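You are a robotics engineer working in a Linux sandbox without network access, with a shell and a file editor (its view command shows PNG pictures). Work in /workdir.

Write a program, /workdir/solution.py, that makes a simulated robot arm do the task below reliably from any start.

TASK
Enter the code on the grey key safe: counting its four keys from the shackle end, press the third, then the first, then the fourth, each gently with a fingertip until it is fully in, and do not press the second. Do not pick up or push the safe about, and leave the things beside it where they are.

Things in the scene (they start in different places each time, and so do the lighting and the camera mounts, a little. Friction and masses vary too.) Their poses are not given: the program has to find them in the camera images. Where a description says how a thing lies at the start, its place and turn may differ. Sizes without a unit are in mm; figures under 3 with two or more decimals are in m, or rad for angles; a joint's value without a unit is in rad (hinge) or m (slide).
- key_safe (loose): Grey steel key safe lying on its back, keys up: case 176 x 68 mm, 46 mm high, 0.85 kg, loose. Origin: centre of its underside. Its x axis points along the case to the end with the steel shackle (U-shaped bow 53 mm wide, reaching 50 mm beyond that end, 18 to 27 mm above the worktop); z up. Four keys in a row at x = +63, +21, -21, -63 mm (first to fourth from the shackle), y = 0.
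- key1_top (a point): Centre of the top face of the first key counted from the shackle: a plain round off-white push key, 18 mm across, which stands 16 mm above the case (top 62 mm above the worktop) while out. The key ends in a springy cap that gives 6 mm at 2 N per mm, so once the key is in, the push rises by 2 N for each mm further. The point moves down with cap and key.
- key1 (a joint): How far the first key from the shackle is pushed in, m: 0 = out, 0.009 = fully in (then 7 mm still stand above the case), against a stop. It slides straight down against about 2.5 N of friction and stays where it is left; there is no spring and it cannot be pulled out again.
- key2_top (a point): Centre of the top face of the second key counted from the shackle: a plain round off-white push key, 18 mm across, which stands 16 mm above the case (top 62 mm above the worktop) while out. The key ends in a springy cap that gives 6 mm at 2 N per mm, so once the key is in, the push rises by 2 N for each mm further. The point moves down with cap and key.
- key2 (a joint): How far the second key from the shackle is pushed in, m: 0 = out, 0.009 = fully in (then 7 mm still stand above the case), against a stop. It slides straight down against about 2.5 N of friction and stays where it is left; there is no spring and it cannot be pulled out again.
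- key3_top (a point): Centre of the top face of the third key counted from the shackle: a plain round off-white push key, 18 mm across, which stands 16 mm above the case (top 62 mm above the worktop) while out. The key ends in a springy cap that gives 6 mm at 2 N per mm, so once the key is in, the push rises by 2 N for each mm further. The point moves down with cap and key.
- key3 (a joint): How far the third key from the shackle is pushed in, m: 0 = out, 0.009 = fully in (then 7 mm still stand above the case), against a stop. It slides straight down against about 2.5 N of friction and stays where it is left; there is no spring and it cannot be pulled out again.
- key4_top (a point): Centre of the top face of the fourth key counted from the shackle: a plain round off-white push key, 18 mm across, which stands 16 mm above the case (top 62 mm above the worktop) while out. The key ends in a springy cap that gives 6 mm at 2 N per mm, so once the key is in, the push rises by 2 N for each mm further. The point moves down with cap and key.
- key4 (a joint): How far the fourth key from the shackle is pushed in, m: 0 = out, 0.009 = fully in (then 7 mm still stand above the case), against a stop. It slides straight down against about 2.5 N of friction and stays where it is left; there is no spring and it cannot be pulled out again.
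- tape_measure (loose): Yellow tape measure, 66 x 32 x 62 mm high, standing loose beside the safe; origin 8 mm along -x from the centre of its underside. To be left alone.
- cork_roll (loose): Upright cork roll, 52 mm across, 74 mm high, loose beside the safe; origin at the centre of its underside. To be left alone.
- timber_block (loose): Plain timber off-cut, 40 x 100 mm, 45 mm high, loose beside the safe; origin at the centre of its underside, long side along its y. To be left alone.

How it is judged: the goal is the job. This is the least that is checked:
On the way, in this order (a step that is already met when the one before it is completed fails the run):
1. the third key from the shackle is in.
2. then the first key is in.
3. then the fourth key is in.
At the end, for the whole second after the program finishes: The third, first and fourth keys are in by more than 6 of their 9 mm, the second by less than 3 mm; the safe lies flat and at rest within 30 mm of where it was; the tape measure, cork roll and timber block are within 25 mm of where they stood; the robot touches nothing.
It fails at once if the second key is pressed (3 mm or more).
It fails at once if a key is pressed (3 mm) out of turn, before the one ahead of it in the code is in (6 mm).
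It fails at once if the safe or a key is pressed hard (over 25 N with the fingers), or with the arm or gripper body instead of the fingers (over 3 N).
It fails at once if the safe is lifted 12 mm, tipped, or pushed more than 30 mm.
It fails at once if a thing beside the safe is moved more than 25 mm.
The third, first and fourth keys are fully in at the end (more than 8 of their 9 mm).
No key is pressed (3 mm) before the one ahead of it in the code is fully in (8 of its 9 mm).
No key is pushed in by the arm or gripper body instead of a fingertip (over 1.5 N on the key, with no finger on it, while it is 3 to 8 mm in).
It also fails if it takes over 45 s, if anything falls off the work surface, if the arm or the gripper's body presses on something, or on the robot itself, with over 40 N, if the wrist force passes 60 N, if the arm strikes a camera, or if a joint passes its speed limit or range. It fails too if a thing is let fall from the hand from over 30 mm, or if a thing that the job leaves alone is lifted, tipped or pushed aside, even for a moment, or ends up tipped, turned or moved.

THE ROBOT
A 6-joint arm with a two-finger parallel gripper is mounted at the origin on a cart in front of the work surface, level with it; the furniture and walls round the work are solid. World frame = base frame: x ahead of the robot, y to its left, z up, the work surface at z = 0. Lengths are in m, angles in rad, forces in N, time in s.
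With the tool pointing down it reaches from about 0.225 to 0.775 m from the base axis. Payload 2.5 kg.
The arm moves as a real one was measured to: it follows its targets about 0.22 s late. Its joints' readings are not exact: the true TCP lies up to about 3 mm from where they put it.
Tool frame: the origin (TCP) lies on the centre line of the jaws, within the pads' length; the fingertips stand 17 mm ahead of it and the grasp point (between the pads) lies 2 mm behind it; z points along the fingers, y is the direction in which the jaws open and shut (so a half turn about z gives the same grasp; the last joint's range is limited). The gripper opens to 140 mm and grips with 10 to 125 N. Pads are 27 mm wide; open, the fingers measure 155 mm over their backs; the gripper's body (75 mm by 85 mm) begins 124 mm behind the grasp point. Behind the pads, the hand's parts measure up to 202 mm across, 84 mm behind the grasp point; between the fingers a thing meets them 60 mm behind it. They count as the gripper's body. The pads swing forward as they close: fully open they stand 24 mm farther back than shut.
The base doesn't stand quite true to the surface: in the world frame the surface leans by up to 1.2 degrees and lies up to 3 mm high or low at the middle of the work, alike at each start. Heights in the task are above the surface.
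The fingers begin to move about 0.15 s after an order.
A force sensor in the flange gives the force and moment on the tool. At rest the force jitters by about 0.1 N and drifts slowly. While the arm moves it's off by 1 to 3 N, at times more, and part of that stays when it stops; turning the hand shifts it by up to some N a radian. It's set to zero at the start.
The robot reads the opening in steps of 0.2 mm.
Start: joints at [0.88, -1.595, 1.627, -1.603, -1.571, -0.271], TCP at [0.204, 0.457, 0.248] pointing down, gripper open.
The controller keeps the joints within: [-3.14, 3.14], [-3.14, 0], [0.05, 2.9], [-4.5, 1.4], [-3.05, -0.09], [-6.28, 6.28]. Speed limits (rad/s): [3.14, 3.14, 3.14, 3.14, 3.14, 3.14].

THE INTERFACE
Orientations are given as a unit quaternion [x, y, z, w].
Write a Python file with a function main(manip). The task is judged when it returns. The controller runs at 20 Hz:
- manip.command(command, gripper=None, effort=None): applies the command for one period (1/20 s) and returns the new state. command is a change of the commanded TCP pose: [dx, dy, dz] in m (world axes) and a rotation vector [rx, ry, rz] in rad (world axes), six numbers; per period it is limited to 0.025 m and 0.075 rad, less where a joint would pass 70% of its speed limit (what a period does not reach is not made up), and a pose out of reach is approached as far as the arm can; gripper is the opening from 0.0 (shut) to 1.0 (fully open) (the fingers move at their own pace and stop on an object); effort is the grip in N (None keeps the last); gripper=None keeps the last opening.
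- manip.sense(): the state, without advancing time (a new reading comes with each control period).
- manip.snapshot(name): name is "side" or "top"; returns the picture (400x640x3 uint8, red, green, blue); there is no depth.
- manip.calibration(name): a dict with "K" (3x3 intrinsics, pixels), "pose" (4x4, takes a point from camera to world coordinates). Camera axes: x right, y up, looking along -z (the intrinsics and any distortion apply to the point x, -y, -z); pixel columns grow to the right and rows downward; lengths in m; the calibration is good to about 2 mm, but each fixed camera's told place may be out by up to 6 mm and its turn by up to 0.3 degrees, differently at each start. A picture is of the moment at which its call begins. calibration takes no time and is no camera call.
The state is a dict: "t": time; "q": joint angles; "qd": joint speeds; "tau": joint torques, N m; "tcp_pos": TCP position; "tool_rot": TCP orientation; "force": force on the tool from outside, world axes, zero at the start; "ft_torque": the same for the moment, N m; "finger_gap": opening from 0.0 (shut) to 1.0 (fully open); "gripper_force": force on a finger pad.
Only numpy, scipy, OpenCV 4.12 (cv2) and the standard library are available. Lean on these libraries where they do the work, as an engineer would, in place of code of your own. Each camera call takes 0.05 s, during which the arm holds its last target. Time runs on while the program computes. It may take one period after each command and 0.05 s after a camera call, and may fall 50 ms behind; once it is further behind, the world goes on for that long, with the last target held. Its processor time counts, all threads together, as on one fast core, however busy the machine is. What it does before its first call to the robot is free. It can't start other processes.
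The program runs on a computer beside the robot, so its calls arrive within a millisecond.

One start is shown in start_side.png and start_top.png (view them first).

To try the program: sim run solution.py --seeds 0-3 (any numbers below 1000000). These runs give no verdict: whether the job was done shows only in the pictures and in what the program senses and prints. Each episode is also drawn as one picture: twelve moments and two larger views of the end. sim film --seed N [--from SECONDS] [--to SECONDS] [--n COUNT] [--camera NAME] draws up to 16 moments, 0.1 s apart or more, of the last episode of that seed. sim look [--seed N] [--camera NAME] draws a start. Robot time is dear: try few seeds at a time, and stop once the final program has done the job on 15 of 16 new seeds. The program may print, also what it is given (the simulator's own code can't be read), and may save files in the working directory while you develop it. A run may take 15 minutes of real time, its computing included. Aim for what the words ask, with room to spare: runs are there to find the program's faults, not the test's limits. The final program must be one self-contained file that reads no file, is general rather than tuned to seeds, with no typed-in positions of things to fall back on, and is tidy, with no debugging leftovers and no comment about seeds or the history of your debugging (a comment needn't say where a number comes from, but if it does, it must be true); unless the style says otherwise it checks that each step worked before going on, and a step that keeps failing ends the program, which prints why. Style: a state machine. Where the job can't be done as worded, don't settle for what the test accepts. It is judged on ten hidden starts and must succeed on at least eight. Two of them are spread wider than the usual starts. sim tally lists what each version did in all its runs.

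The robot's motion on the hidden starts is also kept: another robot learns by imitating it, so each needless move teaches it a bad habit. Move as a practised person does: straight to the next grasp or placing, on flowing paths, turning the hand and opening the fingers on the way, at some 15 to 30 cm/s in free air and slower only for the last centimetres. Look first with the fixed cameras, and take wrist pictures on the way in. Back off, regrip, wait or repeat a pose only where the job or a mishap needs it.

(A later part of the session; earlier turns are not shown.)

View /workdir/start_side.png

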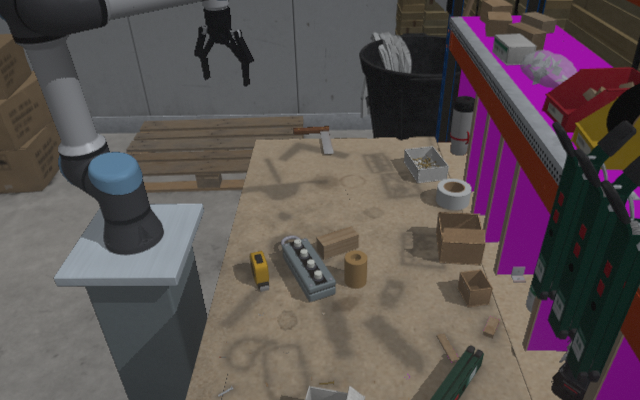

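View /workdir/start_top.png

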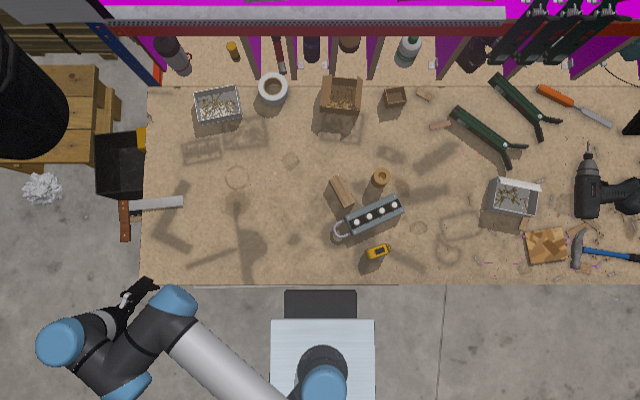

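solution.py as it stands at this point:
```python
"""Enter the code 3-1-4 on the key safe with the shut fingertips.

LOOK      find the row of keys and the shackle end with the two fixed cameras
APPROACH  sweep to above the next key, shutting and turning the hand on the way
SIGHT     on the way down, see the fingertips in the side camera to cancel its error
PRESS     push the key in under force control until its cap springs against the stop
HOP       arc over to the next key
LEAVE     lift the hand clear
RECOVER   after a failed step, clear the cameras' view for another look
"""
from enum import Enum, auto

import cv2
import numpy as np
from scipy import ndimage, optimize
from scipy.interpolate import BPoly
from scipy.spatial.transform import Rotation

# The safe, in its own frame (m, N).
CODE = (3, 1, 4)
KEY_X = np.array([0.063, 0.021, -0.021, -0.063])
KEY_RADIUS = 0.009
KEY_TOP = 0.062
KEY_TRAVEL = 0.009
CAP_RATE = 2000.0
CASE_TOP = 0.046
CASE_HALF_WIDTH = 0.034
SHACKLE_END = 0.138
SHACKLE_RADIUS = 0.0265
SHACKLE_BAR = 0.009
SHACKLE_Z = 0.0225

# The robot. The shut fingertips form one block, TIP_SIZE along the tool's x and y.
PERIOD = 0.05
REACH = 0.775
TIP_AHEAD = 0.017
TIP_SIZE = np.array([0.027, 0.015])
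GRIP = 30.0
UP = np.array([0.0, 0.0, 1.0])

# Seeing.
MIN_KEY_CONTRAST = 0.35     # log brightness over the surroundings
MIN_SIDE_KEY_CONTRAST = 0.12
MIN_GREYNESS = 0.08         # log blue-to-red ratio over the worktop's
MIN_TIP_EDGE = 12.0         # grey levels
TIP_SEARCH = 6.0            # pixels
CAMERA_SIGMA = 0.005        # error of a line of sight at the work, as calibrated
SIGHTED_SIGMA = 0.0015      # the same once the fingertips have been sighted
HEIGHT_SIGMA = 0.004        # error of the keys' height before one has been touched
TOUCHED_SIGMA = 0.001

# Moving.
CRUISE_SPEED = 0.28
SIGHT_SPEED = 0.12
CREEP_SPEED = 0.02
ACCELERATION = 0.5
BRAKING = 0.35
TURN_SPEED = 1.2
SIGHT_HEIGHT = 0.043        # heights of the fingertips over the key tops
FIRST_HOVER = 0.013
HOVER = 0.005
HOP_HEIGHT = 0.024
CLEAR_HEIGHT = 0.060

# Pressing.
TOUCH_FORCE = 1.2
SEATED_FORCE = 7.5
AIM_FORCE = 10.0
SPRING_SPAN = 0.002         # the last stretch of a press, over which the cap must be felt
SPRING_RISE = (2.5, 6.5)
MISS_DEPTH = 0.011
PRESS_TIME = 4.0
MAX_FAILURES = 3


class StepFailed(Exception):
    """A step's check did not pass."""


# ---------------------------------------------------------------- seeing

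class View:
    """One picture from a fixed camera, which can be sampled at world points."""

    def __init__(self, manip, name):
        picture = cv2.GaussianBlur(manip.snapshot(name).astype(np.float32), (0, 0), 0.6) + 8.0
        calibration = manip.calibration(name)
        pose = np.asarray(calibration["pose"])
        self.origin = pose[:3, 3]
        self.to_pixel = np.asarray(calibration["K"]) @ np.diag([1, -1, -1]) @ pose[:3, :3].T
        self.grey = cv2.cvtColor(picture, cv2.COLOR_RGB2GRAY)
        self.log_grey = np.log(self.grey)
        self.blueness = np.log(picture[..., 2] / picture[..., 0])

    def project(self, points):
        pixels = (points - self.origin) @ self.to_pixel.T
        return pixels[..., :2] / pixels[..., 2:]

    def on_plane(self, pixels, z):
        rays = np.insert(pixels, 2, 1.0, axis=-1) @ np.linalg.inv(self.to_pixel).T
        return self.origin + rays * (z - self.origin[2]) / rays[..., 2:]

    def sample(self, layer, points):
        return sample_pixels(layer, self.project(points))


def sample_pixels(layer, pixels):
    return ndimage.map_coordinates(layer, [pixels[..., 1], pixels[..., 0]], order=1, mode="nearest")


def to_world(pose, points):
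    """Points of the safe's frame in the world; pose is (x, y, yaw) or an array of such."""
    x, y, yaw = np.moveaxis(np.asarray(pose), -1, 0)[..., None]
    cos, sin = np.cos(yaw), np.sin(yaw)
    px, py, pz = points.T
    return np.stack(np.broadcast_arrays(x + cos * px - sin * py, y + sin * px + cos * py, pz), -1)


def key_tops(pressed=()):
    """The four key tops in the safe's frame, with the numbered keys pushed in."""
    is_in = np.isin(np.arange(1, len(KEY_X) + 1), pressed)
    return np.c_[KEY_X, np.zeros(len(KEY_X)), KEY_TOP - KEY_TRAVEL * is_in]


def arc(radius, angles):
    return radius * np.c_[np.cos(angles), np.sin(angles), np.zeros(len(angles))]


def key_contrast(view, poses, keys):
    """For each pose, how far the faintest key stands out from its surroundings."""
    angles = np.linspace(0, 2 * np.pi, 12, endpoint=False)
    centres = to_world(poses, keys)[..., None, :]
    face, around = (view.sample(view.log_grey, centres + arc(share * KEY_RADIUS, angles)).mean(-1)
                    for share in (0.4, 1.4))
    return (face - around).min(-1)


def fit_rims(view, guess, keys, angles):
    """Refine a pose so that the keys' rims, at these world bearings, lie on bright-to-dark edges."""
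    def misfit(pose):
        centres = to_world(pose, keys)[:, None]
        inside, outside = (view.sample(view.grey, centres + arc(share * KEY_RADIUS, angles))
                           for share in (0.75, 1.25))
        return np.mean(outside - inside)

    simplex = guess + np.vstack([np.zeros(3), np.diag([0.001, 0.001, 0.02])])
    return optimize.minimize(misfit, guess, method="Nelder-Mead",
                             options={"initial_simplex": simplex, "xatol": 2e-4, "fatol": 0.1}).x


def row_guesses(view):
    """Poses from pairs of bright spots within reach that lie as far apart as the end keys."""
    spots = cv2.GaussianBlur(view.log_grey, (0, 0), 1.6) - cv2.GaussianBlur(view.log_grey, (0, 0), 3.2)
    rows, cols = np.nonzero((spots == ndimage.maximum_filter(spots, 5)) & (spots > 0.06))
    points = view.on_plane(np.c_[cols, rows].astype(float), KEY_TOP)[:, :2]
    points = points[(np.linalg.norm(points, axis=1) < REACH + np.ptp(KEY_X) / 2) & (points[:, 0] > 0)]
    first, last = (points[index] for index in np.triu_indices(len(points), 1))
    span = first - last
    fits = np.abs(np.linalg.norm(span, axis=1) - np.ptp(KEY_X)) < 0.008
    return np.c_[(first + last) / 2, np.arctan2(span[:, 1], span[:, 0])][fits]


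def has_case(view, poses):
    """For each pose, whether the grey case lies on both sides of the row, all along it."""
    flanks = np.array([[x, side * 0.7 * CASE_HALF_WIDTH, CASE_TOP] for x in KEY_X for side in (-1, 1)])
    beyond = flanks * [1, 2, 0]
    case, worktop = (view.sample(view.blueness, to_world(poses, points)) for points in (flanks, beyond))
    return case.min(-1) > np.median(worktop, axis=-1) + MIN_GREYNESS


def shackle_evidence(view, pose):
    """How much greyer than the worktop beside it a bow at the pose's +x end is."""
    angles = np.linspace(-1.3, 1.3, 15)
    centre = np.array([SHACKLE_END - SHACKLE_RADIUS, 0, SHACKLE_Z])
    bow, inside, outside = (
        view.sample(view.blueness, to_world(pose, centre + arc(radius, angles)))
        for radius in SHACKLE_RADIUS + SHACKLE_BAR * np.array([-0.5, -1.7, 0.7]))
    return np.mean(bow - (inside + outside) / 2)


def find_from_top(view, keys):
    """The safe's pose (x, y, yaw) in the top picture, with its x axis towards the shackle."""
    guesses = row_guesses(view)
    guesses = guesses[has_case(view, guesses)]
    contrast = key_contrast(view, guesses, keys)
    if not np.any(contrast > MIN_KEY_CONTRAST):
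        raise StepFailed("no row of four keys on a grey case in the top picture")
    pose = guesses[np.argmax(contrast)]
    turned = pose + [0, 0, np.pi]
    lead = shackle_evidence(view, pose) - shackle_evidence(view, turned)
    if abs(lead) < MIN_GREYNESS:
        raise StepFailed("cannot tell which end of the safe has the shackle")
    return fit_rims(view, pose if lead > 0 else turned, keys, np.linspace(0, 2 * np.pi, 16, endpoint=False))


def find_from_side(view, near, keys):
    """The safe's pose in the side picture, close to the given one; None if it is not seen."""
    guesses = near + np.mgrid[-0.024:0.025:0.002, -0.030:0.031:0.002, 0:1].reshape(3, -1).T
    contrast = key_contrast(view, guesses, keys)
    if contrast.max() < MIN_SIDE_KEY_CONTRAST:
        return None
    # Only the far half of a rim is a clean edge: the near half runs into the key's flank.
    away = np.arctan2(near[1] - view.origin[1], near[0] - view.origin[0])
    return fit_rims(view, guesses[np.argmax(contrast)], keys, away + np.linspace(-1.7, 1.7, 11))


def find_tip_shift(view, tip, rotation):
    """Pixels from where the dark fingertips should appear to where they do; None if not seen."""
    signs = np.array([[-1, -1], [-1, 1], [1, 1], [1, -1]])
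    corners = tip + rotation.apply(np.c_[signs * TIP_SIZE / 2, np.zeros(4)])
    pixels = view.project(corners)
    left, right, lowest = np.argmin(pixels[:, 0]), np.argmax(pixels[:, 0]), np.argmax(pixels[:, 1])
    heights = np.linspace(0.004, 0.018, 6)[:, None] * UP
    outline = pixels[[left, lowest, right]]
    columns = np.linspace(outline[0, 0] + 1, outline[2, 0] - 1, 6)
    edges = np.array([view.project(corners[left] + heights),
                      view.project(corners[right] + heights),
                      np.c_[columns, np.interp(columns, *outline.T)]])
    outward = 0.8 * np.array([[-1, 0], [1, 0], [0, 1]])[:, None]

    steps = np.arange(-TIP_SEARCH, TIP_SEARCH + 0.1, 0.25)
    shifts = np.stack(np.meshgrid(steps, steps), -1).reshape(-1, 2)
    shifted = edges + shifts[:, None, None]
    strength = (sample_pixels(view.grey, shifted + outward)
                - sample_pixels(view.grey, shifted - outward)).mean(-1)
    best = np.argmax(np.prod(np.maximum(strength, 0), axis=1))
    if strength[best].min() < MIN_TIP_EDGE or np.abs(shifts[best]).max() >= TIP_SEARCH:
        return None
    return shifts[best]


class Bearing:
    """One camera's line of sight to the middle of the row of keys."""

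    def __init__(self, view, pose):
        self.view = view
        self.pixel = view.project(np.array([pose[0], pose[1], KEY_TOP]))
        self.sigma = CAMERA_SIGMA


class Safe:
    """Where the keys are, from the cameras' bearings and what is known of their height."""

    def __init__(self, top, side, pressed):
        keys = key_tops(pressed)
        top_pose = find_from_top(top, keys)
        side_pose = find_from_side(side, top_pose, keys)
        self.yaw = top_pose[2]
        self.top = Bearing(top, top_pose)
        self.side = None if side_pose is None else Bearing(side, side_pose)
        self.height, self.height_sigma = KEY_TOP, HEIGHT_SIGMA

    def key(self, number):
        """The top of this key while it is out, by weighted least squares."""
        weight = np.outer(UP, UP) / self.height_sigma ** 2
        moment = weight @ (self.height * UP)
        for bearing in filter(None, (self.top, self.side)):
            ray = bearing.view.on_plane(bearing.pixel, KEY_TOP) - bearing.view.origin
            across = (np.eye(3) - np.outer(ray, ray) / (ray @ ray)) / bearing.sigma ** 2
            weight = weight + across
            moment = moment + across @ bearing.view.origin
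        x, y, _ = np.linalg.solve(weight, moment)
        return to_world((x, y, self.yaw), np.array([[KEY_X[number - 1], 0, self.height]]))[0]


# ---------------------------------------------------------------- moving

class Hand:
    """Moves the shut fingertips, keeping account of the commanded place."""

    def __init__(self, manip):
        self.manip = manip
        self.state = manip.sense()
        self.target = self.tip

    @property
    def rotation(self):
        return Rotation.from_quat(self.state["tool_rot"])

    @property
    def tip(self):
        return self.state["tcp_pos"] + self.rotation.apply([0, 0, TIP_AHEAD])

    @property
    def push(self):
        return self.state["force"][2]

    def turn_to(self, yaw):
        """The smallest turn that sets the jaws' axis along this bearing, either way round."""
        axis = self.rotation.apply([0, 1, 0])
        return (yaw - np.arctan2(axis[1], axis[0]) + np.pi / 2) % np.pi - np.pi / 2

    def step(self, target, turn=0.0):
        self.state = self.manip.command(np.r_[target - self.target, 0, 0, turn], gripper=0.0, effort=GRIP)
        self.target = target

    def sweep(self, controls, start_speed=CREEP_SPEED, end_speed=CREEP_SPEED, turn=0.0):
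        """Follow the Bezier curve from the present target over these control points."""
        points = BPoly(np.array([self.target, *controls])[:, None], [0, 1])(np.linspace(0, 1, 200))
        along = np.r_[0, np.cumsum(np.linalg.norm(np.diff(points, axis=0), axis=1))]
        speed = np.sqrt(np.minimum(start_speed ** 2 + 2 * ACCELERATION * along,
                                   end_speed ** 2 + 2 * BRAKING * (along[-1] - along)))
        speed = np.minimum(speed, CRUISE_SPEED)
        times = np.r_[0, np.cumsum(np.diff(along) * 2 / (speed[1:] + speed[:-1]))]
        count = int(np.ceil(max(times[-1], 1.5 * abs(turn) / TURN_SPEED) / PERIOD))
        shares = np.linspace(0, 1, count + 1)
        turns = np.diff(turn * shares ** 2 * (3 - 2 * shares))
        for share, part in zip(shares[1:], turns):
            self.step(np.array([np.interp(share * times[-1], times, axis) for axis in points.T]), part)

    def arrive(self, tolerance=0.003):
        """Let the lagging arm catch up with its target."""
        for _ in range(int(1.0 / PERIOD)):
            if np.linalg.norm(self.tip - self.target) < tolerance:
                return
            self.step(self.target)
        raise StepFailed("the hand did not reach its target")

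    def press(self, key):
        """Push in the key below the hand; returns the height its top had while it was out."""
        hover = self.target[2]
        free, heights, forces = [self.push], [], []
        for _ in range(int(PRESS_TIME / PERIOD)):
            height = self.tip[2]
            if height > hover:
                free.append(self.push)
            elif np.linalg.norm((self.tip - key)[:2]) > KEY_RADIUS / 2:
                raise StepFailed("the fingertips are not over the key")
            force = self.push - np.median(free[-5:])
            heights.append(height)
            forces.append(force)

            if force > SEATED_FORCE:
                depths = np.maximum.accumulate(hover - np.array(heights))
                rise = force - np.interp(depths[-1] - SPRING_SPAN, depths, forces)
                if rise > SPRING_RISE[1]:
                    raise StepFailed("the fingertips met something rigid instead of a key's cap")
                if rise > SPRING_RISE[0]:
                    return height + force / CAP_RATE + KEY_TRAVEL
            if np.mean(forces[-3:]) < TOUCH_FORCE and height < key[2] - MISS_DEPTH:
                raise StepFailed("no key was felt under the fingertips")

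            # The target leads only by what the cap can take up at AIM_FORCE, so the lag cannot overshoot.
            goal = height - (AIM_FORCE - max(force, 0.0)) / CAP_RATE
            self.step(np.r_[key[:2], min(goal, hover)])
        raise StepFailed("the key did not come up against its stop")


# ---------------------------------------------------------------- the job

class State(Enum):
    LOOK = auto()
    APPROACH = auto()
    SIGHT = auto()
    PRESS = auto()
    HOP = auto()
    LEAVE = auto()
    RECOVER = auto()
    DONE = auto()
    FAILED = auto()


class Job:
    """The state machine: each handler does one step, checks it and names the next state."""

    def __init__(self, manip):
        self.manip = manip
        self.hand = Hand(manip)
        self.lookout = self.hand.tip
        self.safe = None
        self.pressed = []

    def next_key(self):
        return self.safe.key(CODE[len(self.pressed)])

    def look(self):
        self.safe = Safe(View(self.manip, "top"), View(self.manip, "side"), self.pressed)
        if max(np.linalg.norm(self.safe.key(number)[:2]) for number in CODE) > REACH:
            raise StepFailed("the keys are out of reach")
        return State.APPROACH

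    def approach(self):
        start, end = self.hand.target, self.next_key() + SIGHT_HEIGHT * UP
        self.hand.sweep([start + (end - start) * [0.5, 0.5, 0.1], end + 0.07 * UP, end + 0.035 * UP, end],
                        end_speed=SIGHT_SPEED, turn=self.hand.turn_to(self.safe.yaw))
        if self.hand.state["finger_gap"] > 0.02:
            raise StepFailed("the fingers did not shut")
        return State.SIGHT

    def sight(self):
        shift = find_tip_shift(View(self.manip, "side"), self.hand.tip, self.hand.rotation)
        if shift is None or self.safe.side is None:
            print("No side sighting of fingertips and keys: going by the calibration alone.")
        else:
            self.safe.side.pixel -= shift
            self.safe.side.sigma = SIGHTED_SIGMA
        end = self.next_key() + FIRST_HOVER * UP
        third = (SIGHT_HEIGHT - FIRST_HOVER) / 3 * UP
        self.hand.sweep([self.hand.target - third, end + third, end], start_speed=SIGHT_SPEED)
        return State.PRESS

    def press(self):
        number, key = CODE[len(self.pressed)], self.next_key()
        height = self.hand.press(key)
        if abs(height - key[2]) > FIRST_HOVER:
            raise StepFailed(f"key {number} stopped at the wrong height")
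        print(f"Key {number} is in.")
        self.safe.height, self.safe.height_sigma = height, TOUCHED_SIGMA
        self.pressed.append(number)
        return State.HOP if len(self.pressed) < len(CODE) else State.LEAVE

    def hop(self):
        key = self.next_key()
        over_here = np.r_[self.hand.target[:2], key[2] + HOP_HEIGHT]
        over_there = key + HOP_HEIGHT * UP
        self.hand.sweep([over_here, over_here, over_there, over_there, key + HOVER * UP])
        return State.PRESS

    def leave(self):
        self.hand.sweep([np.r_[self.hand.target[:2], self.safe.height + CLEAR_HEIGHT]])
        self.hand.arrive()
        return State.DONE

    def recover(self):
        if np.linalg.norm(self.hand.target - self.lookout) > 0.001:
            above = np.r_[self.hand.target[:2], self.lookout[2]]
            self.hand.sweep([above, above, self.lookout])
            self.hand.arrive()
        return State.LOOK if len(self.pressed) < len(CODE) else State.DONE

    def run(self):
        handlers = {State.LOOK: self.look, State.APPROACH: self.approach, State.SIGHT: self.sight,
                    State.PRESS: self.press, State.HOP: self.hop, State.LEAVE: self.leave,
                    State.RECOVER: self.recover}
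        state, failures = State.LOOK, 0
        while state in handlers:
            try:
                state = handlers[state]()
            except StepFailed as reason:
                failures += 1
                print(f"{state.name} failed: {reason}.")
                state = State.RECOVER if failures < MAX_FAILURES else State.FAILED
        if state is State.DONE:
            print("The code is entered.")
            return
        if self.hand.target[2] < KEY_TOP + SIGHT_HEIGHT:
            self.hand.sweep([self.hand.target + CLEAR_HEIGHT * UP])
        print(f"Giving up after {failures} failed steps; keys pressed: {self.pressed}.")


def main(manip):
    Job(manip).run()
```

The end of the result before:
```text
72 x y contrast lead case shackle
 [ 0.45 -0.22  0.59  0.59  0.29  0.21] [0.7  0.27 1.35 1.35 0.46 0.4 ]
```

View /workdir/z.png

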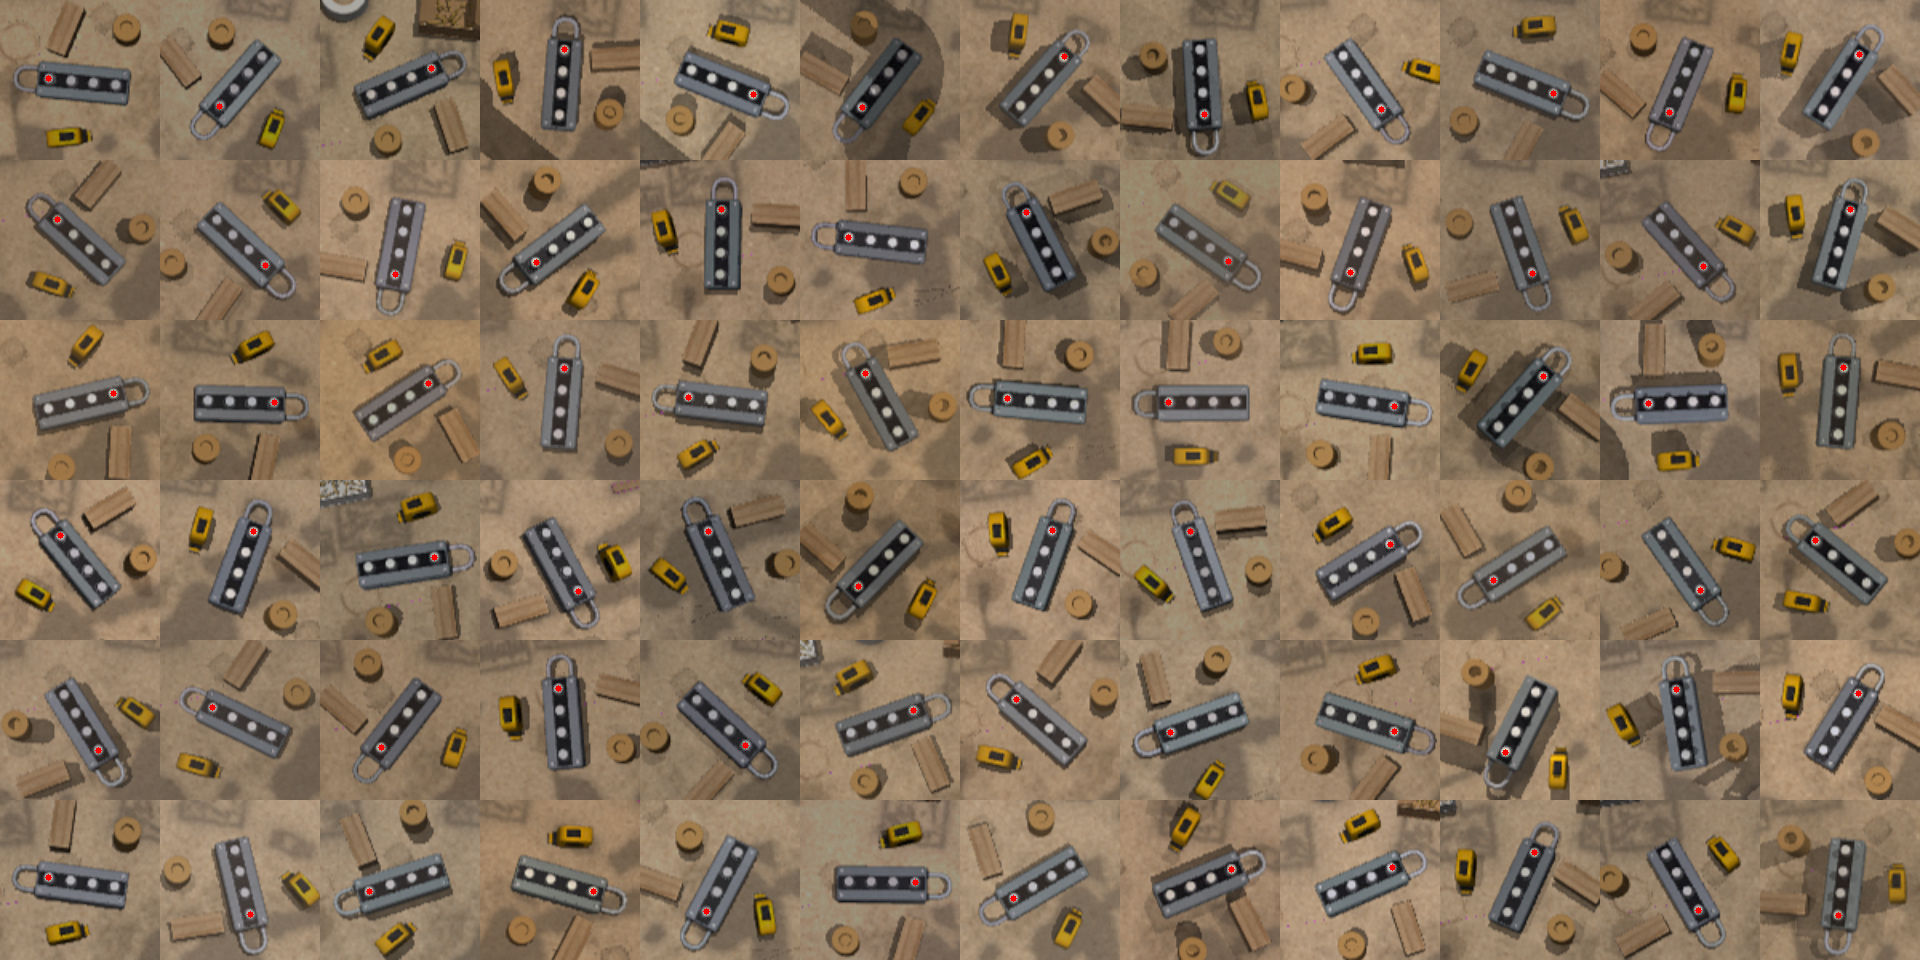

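```bash
cd /workdir; python3 - <<'E'
s=open('solution.py').read()
a='''        if max(np.linalg.norm(self.safe.key(number)[:2]) for number in CODE) > REACH:
            raise StepFailed("the keys are out of reach")
'''
assert a in s
open('solution.py','w').write(s.replace(a,''))
E
sim run solution.py --seeds 1000-1007
```

```text
seed 1000: ran (12.3 s)
  peaks (forces smoothed over 0.04 s; joint_speed as a share of its limit): {'wrist_N': 9.07, 'joint_speed': 0.19}
  printed:
    Key 3 is in.
    Key 1 is in.
    Key 4 is in.
    The code is entered.
seed 1001: ran (12.85 s)
  peaks (forces smoothed over 0.04 s; joint_speed as a share of its limit): {'wrist_N': 8.38, 'joint_speed': 0.41}
  printed:
    Key 3 is in.
    Key 1 is in.
    Key 4 is in.
    The code is entered.
seed 1002: ran (12.85 s)
  peaks (forces smoothed over 0.04 s; joint_speed as a share of its limit): {'wrist_N': 8.52, 'joint_speed': 0.41}
  printed:
    Key 3 is in.
    Key 1 is in.
    Key 4 is in.
    The code is entered.
seed 1003: ran (12.55 s)
  peaks (forces smoothed over 0.04 s; joint_speed as a share of its limit): {'wrist_N': 8.11, 'joint_speed': 0.49}
  printed:
    Key 3 is in.
    Key 1 is in.
    Key 4 is in.
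    The code is entered.
seed 1004: ran (12.85 s)
  peaks (forces smoothed over 0.04 s; joint_speed as a share of its limit): {'wrist_N': 8.1, 'joint_speed': 0.43}
  printed:
    Key 3 is in.
    Key 1 is in.
    Key 4 is in.
    The code is entered.
seed 1005: ran (12.4 s)
  peaks (forces smoothed over 0.04 s; joint_speed as a share of its limit): {'wrist_N': 7.96, 'joint_speed': 0.47}
  printed:
    Key 3 is in.
    Key 1 is in.
    Key 4 is in.
    The code is entered.
seed 1006: ran (12.35 s)
  peaks (forces smoothed over 0.04 s; joint_speed as a share of its limit): {'wrist_N': 8.29, 'joint_speed': 0.19}
  printed:
    Key 3 is in.
    Key 1 is in.
    Key 4 is in.
    The code is entered.
seed 1007: ran (12.4 s)
  peaks (forces smoothed over 0.04 s; joint_speed as a share of its limit): {'wrist_N': 8.58, 'joint_speed': 0.19}
  printed:
    Key 3 is in.
    Key 1 is in.
    Key 4 is in.
    The code is entered.
seed 1000 drawn, picture: /workdir/pics/film_16_1000.png
seed 1001 drawn, picture: /workdir/pics/film_16_1001.png
seed 1002 drawn, picture: /workdir/pics/film_16_1002.png
seed 1003 drawn, picture: /workdir/pics/film_16_1003.png
seed 1004 drawn, picture: /workdir/pics/film_16_1004.png
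seed 1005 drawn, picture: /workdir/pics/film_16_1005.png
seed 1006 drawn, picture: /workdir/pics/film_16_1006.png
seed 1007 drawn, picture: /workdir/pics/film_16_1007.png
8 run
```

```bash
cd /workdir; sim run solution.py --seeds 1008-1015 | grep -v drawn; sim tally; cat > ends.py <<'E'
import cv2,glob,numpy as np
ims=[]
for s in range(1000,1016):
    im=cv2.imread(glob.glob(f'pics/film_*_{s}.png')[0])[675:,600:]
    f=cv2.GaussianBlur(im,(0,0),1).astype(float); m=((f[...,0]>f[...,2]*.95)&(f[...,0]>25)&(f[...,1]>f[...,2]*.9)).astype(np.float32)
    m[:150]=0;m[370:]=0;m[:,:225]=0;m[:,405:]=0
    y,x=np.unravel_index(np.argmax(cv2.GaussianBlur(m,(0,0),16)),m.shape)
    c=cv2.resize(im[y-45:y+45,x-60:x+60],None,fx=4,fy=4,interpolation=cv2.INTER_CUBIC); c=(255*(c/255)**.7).astype(np.uint8)
    cv2.putText(c,str(s),(5,20),0,.7,(0,255,255),2); ims.append(c)
cv2.imwrite('z.png',np.vstack([np.hstack(ims[i:i+4]) for i in range(0,16,4)]))
E
python3 ends.py
```

View /workdir/z.png

```text
seed 1008: ran (11.85 s)
  peaks (forces smoothed over 0.04 s; joint_speed as a share of its limit): {'wrist_N': 8.95, 'joint_speed': 0.18}
  printed:
    Key 3 is in.
    Key 1 is in.
    Key 4 is in.
    The code is entered.
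seed 1009: ran (12.8 s)
  peaks (forces smoothed over 0.04 s; joint_speed as a share of its limit): {'wrist_N': 8.68, 'joint_speed': 0.26}
  printed:
    Key 3 is in.
    Key 1 is in.
    Key 4 is in.
    The code is entered.
seed 1010: ran (12.75 s)
  peaks (forces smoothed over 0.04 s; joint_speed as a share of its limit): {'wrist_N': 8.76, 'joint_speed': 0.25}
  printed:
    Key 3 is in.
    Key 1 is in.
    Key 4 is in.
    The code is entered.
seed 1011: ran (12.2 s)
  peaks (forces smoothed over 0.04 s; joint_speed as a share of its limit): {'wrist_N': 8.65, 'joint_speed': 0.43}
  printed:
    Key 3 is in.
    Key 1 is in.
    Key 4 is in.
    The code is entered.
seed 1012: ran (12.1 s)
  peaks (forces smoothed over 0.04 s; joint_speed as a share of its limit): {'wrist_N': 8.79, 'joint_speed': 0.39}
  printed:
    Key 3 is in.
    Key 1 is in.
    Key 4 is in.
    The code is entered.
seed 1013: ran (12.9 s)
  peaks (forces smoothed over 0.04 s; joint_speed as a share of its limit): {'wrist_N': 8.47, 'joint_speed': 0.24}
  printed:
    Key 3 is in.
    Key 1 is in.
    Key 4 is in.
    The code is entered.
seed 1014: ran (12.4 s)
  peaks (forces smoothed over 0.04 s; joint_speed as a share of its limit): {'wrist_N': 8.74, 'joint_speed': 0.27}
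  printed:
    Key 3 is in.
    Key 1 is in.
    Key 4 is in.
    The code is entered.
seed 1015: ran (12.6 s)
  peaks (forces smoothed over 0.04 s; joint_speed as a share of its limit): {'wrist_N': 8.65, 'joint_speed': 0.17}
  printed:
    Key 3 is in.
    Key 1 is in.
    Key 4 is in.
    The code is entered.
8 run
version 1, grab.py: 2 runs, on seeds 0-1; peak wrist force 0 N, highest fall 0 mm, largest shift of a thing to be left alone 0 mm
version 2, t1.py: 1 runs, on seeds 1; peak wrist force 8 N, highest fall 0 mm, largest shift of a thing to be left alone 0 mm
version 3, dev.py: 4 runs, on seeds 1-4; peak wrist force 9 N, highest fall 0 mm, largest shift of a thing to be left alone 0 mm
version 4, miss.py: 1 runs, on seeds 5; peak wrist force 8 N, highest fall 0 mm, largest shift of a thing to be left alone 0 mm
version 5, solution.py as it stands: 16 runs, on seeds 1000-1015; peak wrist force 9 N, highest fall 0 mm, largest shift of a thing to be left alone 0 mm
```

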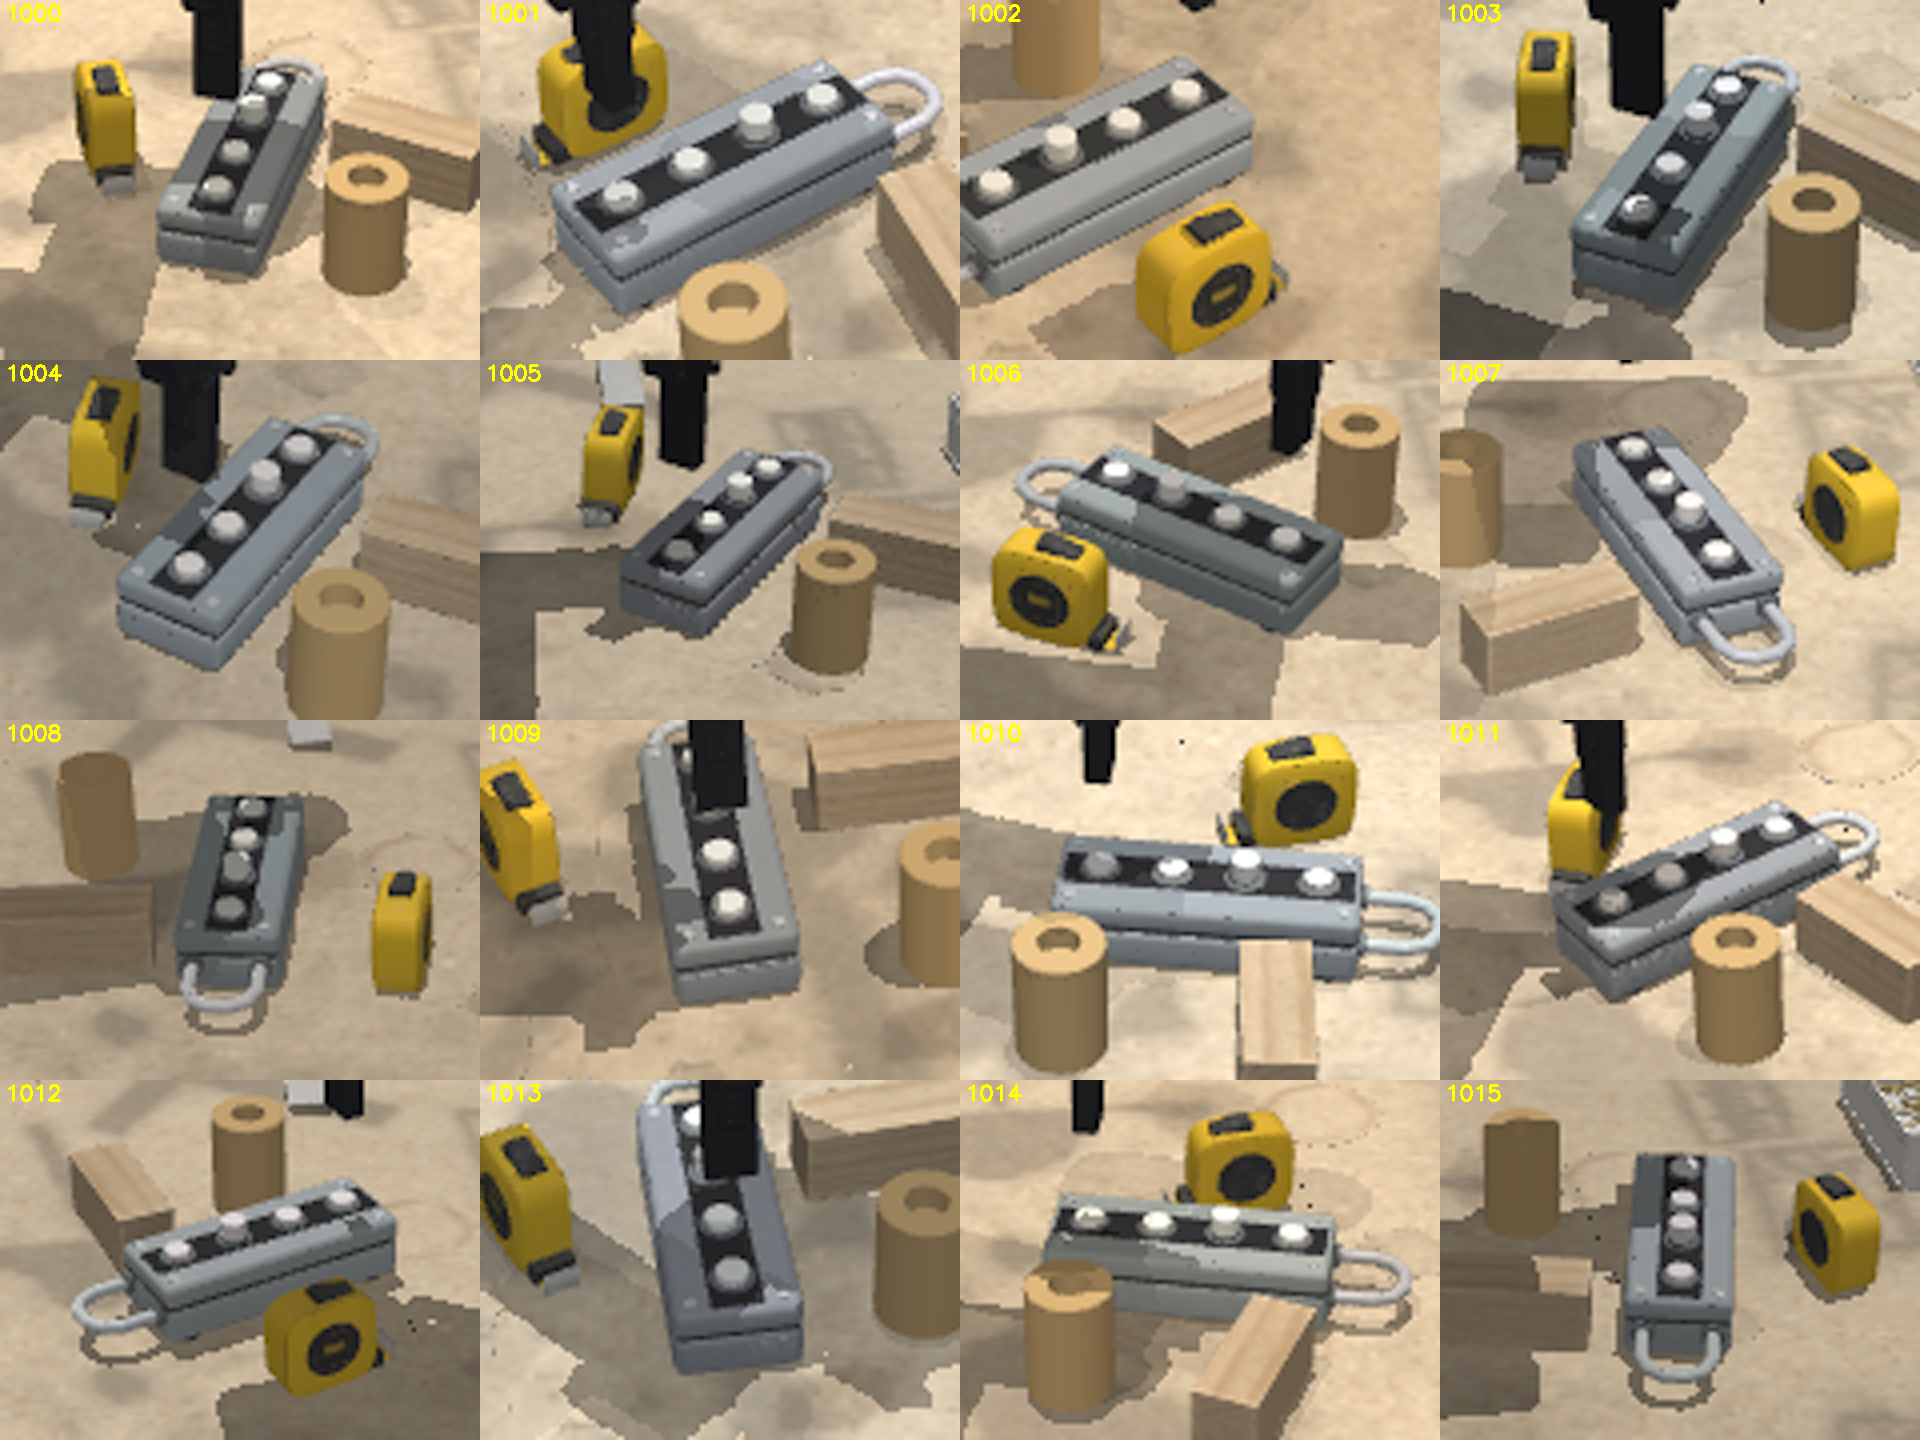

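```bash
cd /workdir; for s in 1009 1013; do sim film --seed $s --from 0 --to 11 --n 2 --camera side; done; ls -t pics | head -2; python3 -c "
import cv2,glob,os,numpy as np
fs=sorted(glob.glob('pics/*'),key=os.path.getmtime)[-2:]
ims=[cv2.imread(f) for f in fs]; print([i.shape for i in ims]); cv2.imwrite('z.png',cv2.resize(np.vstack(ims),None,fx=1.5,fy=1.5,interpolation=cv2.INTER_CUBIC))"
```

View /workdir/z.png

```text
picture: /workdir/pics/part_0_1009.png
picture: /workdir/pics/part_1_1013.png
part_1_1013.png
part_0_1009.png
[(450, 1200, 3), (450, 1200, 3)]
```

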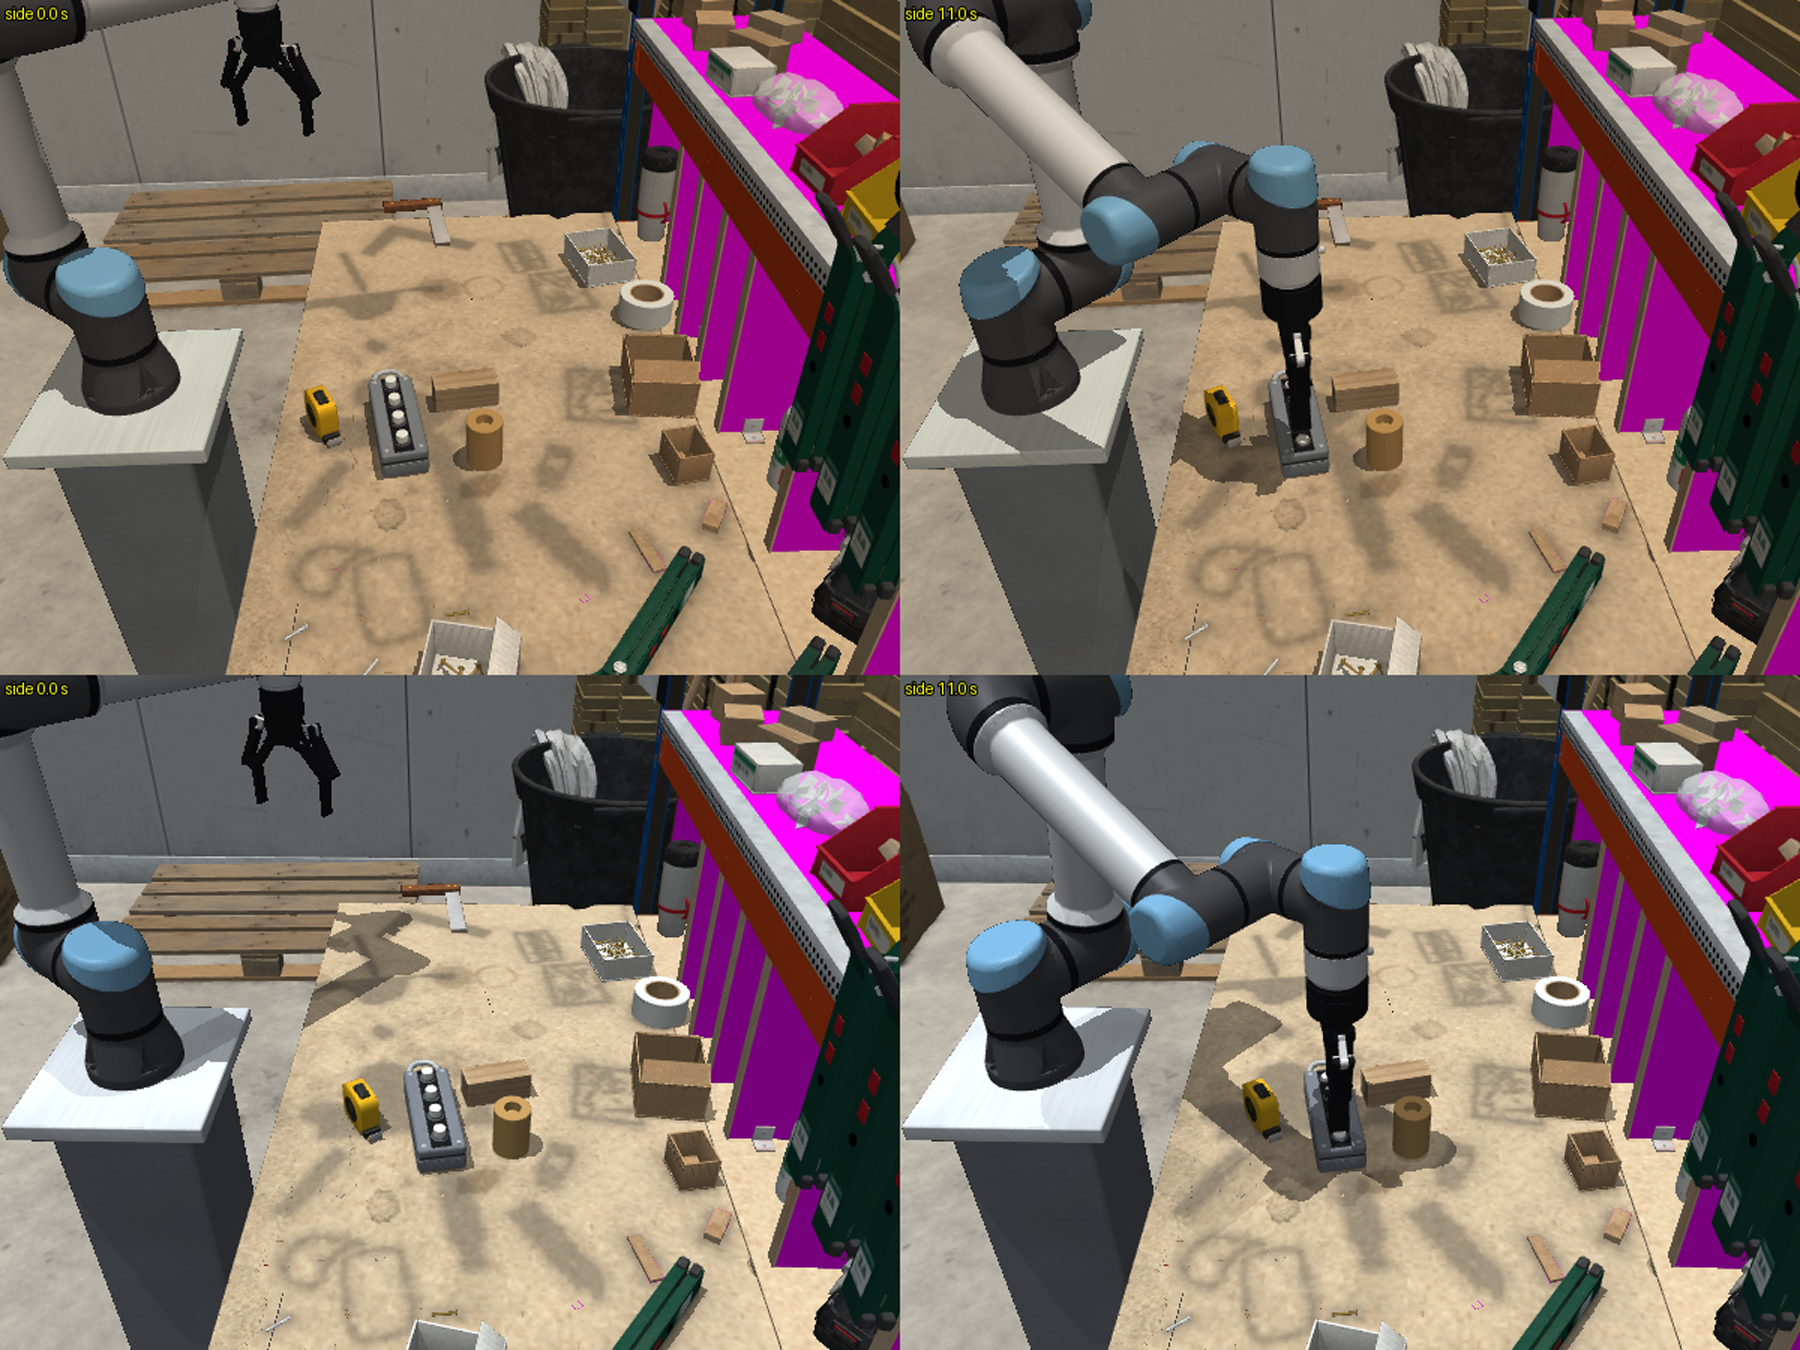

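```bash
cd /workdir; for s in 1009 1013; do sim film --seed $s --from 7.6 --to 8.5 --n 2 --camera side; done; python3 -c "
import cv2,glob,os,numpy as np
fs=sorted(glob.glob('pics/*'),key=os.path.getmtime)[-2:]
ims=[np.hstack([cv2.imread(f)[210:340,o+220:o+350] for o in (0,600)]) for f in fs]; cv2.imwrite('z.png',cv2.resize(np.vstack(ims),None,fx=5,fy=5,interpolation=cv2.INTER_CUBIC))"; grep -niE "seed|dbg|debug|open\(" solution.py; sim tally | tail -1
```

View /workdir/z.png

```text
picture: /workdir/pics/part_2_1009.png
picture: /workdir/pics/part_3_1013.png
version 5, solution.py as it stands: 16 runs, on seeds 1000-1015; peak wrist force 9 N, highest fall 0 mm, largest shift of a thing to be left alone 0 mm
```

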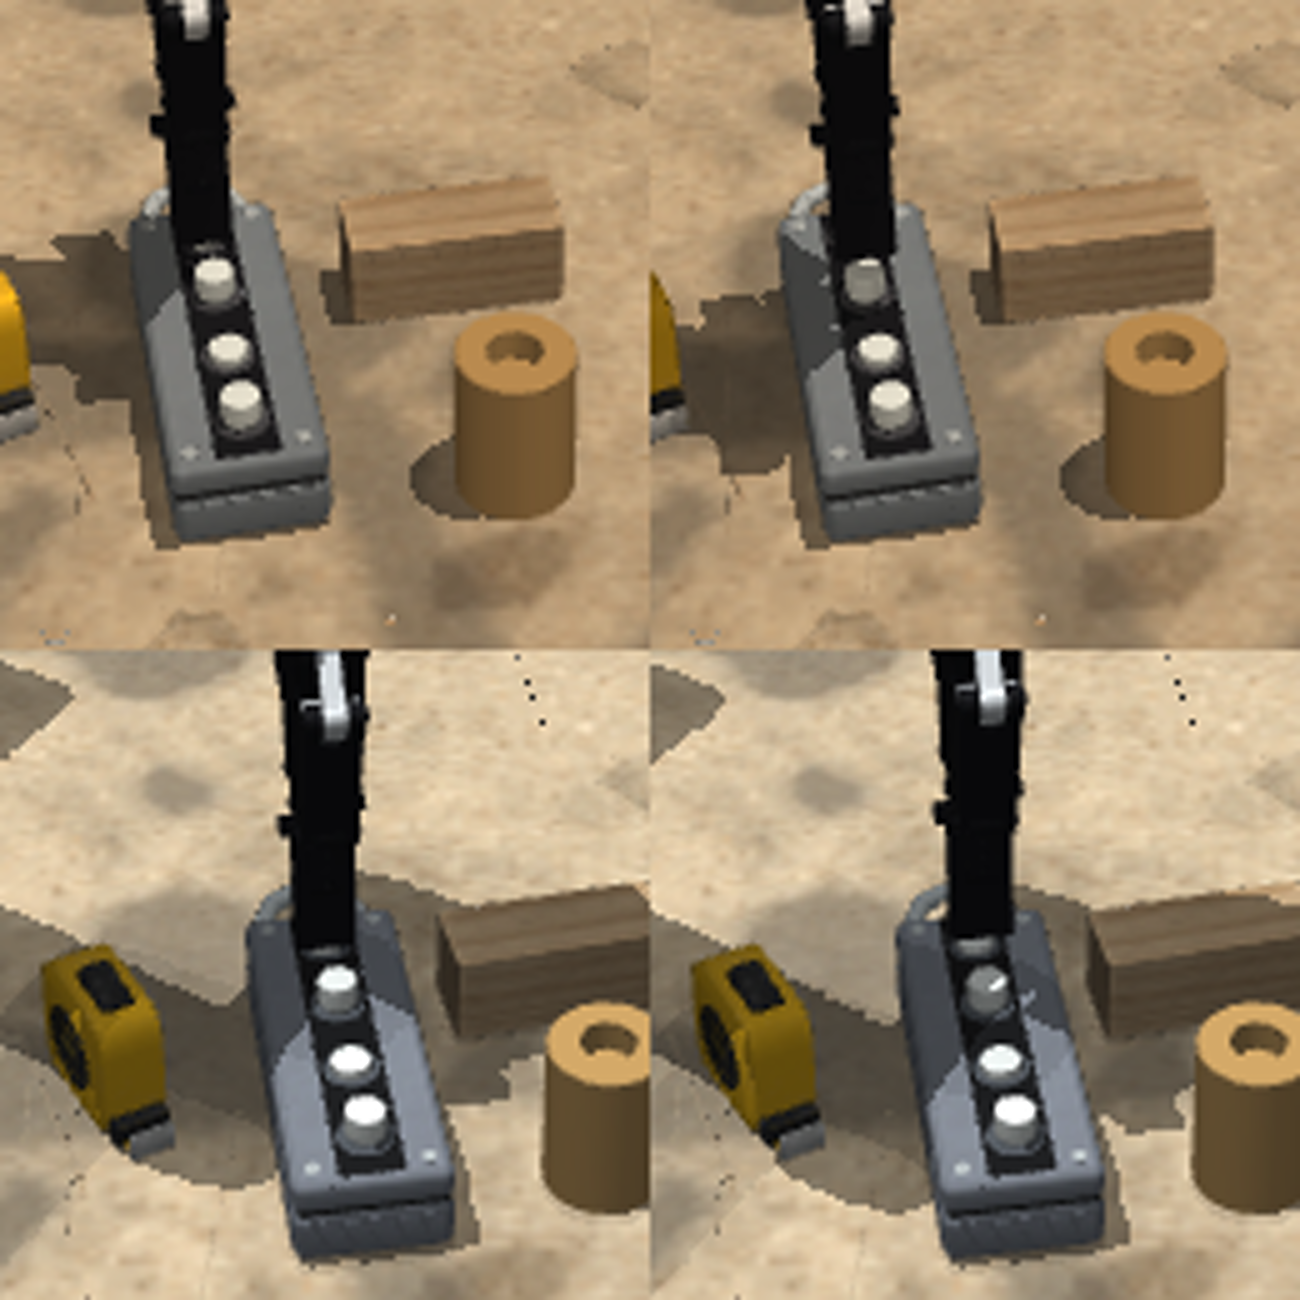

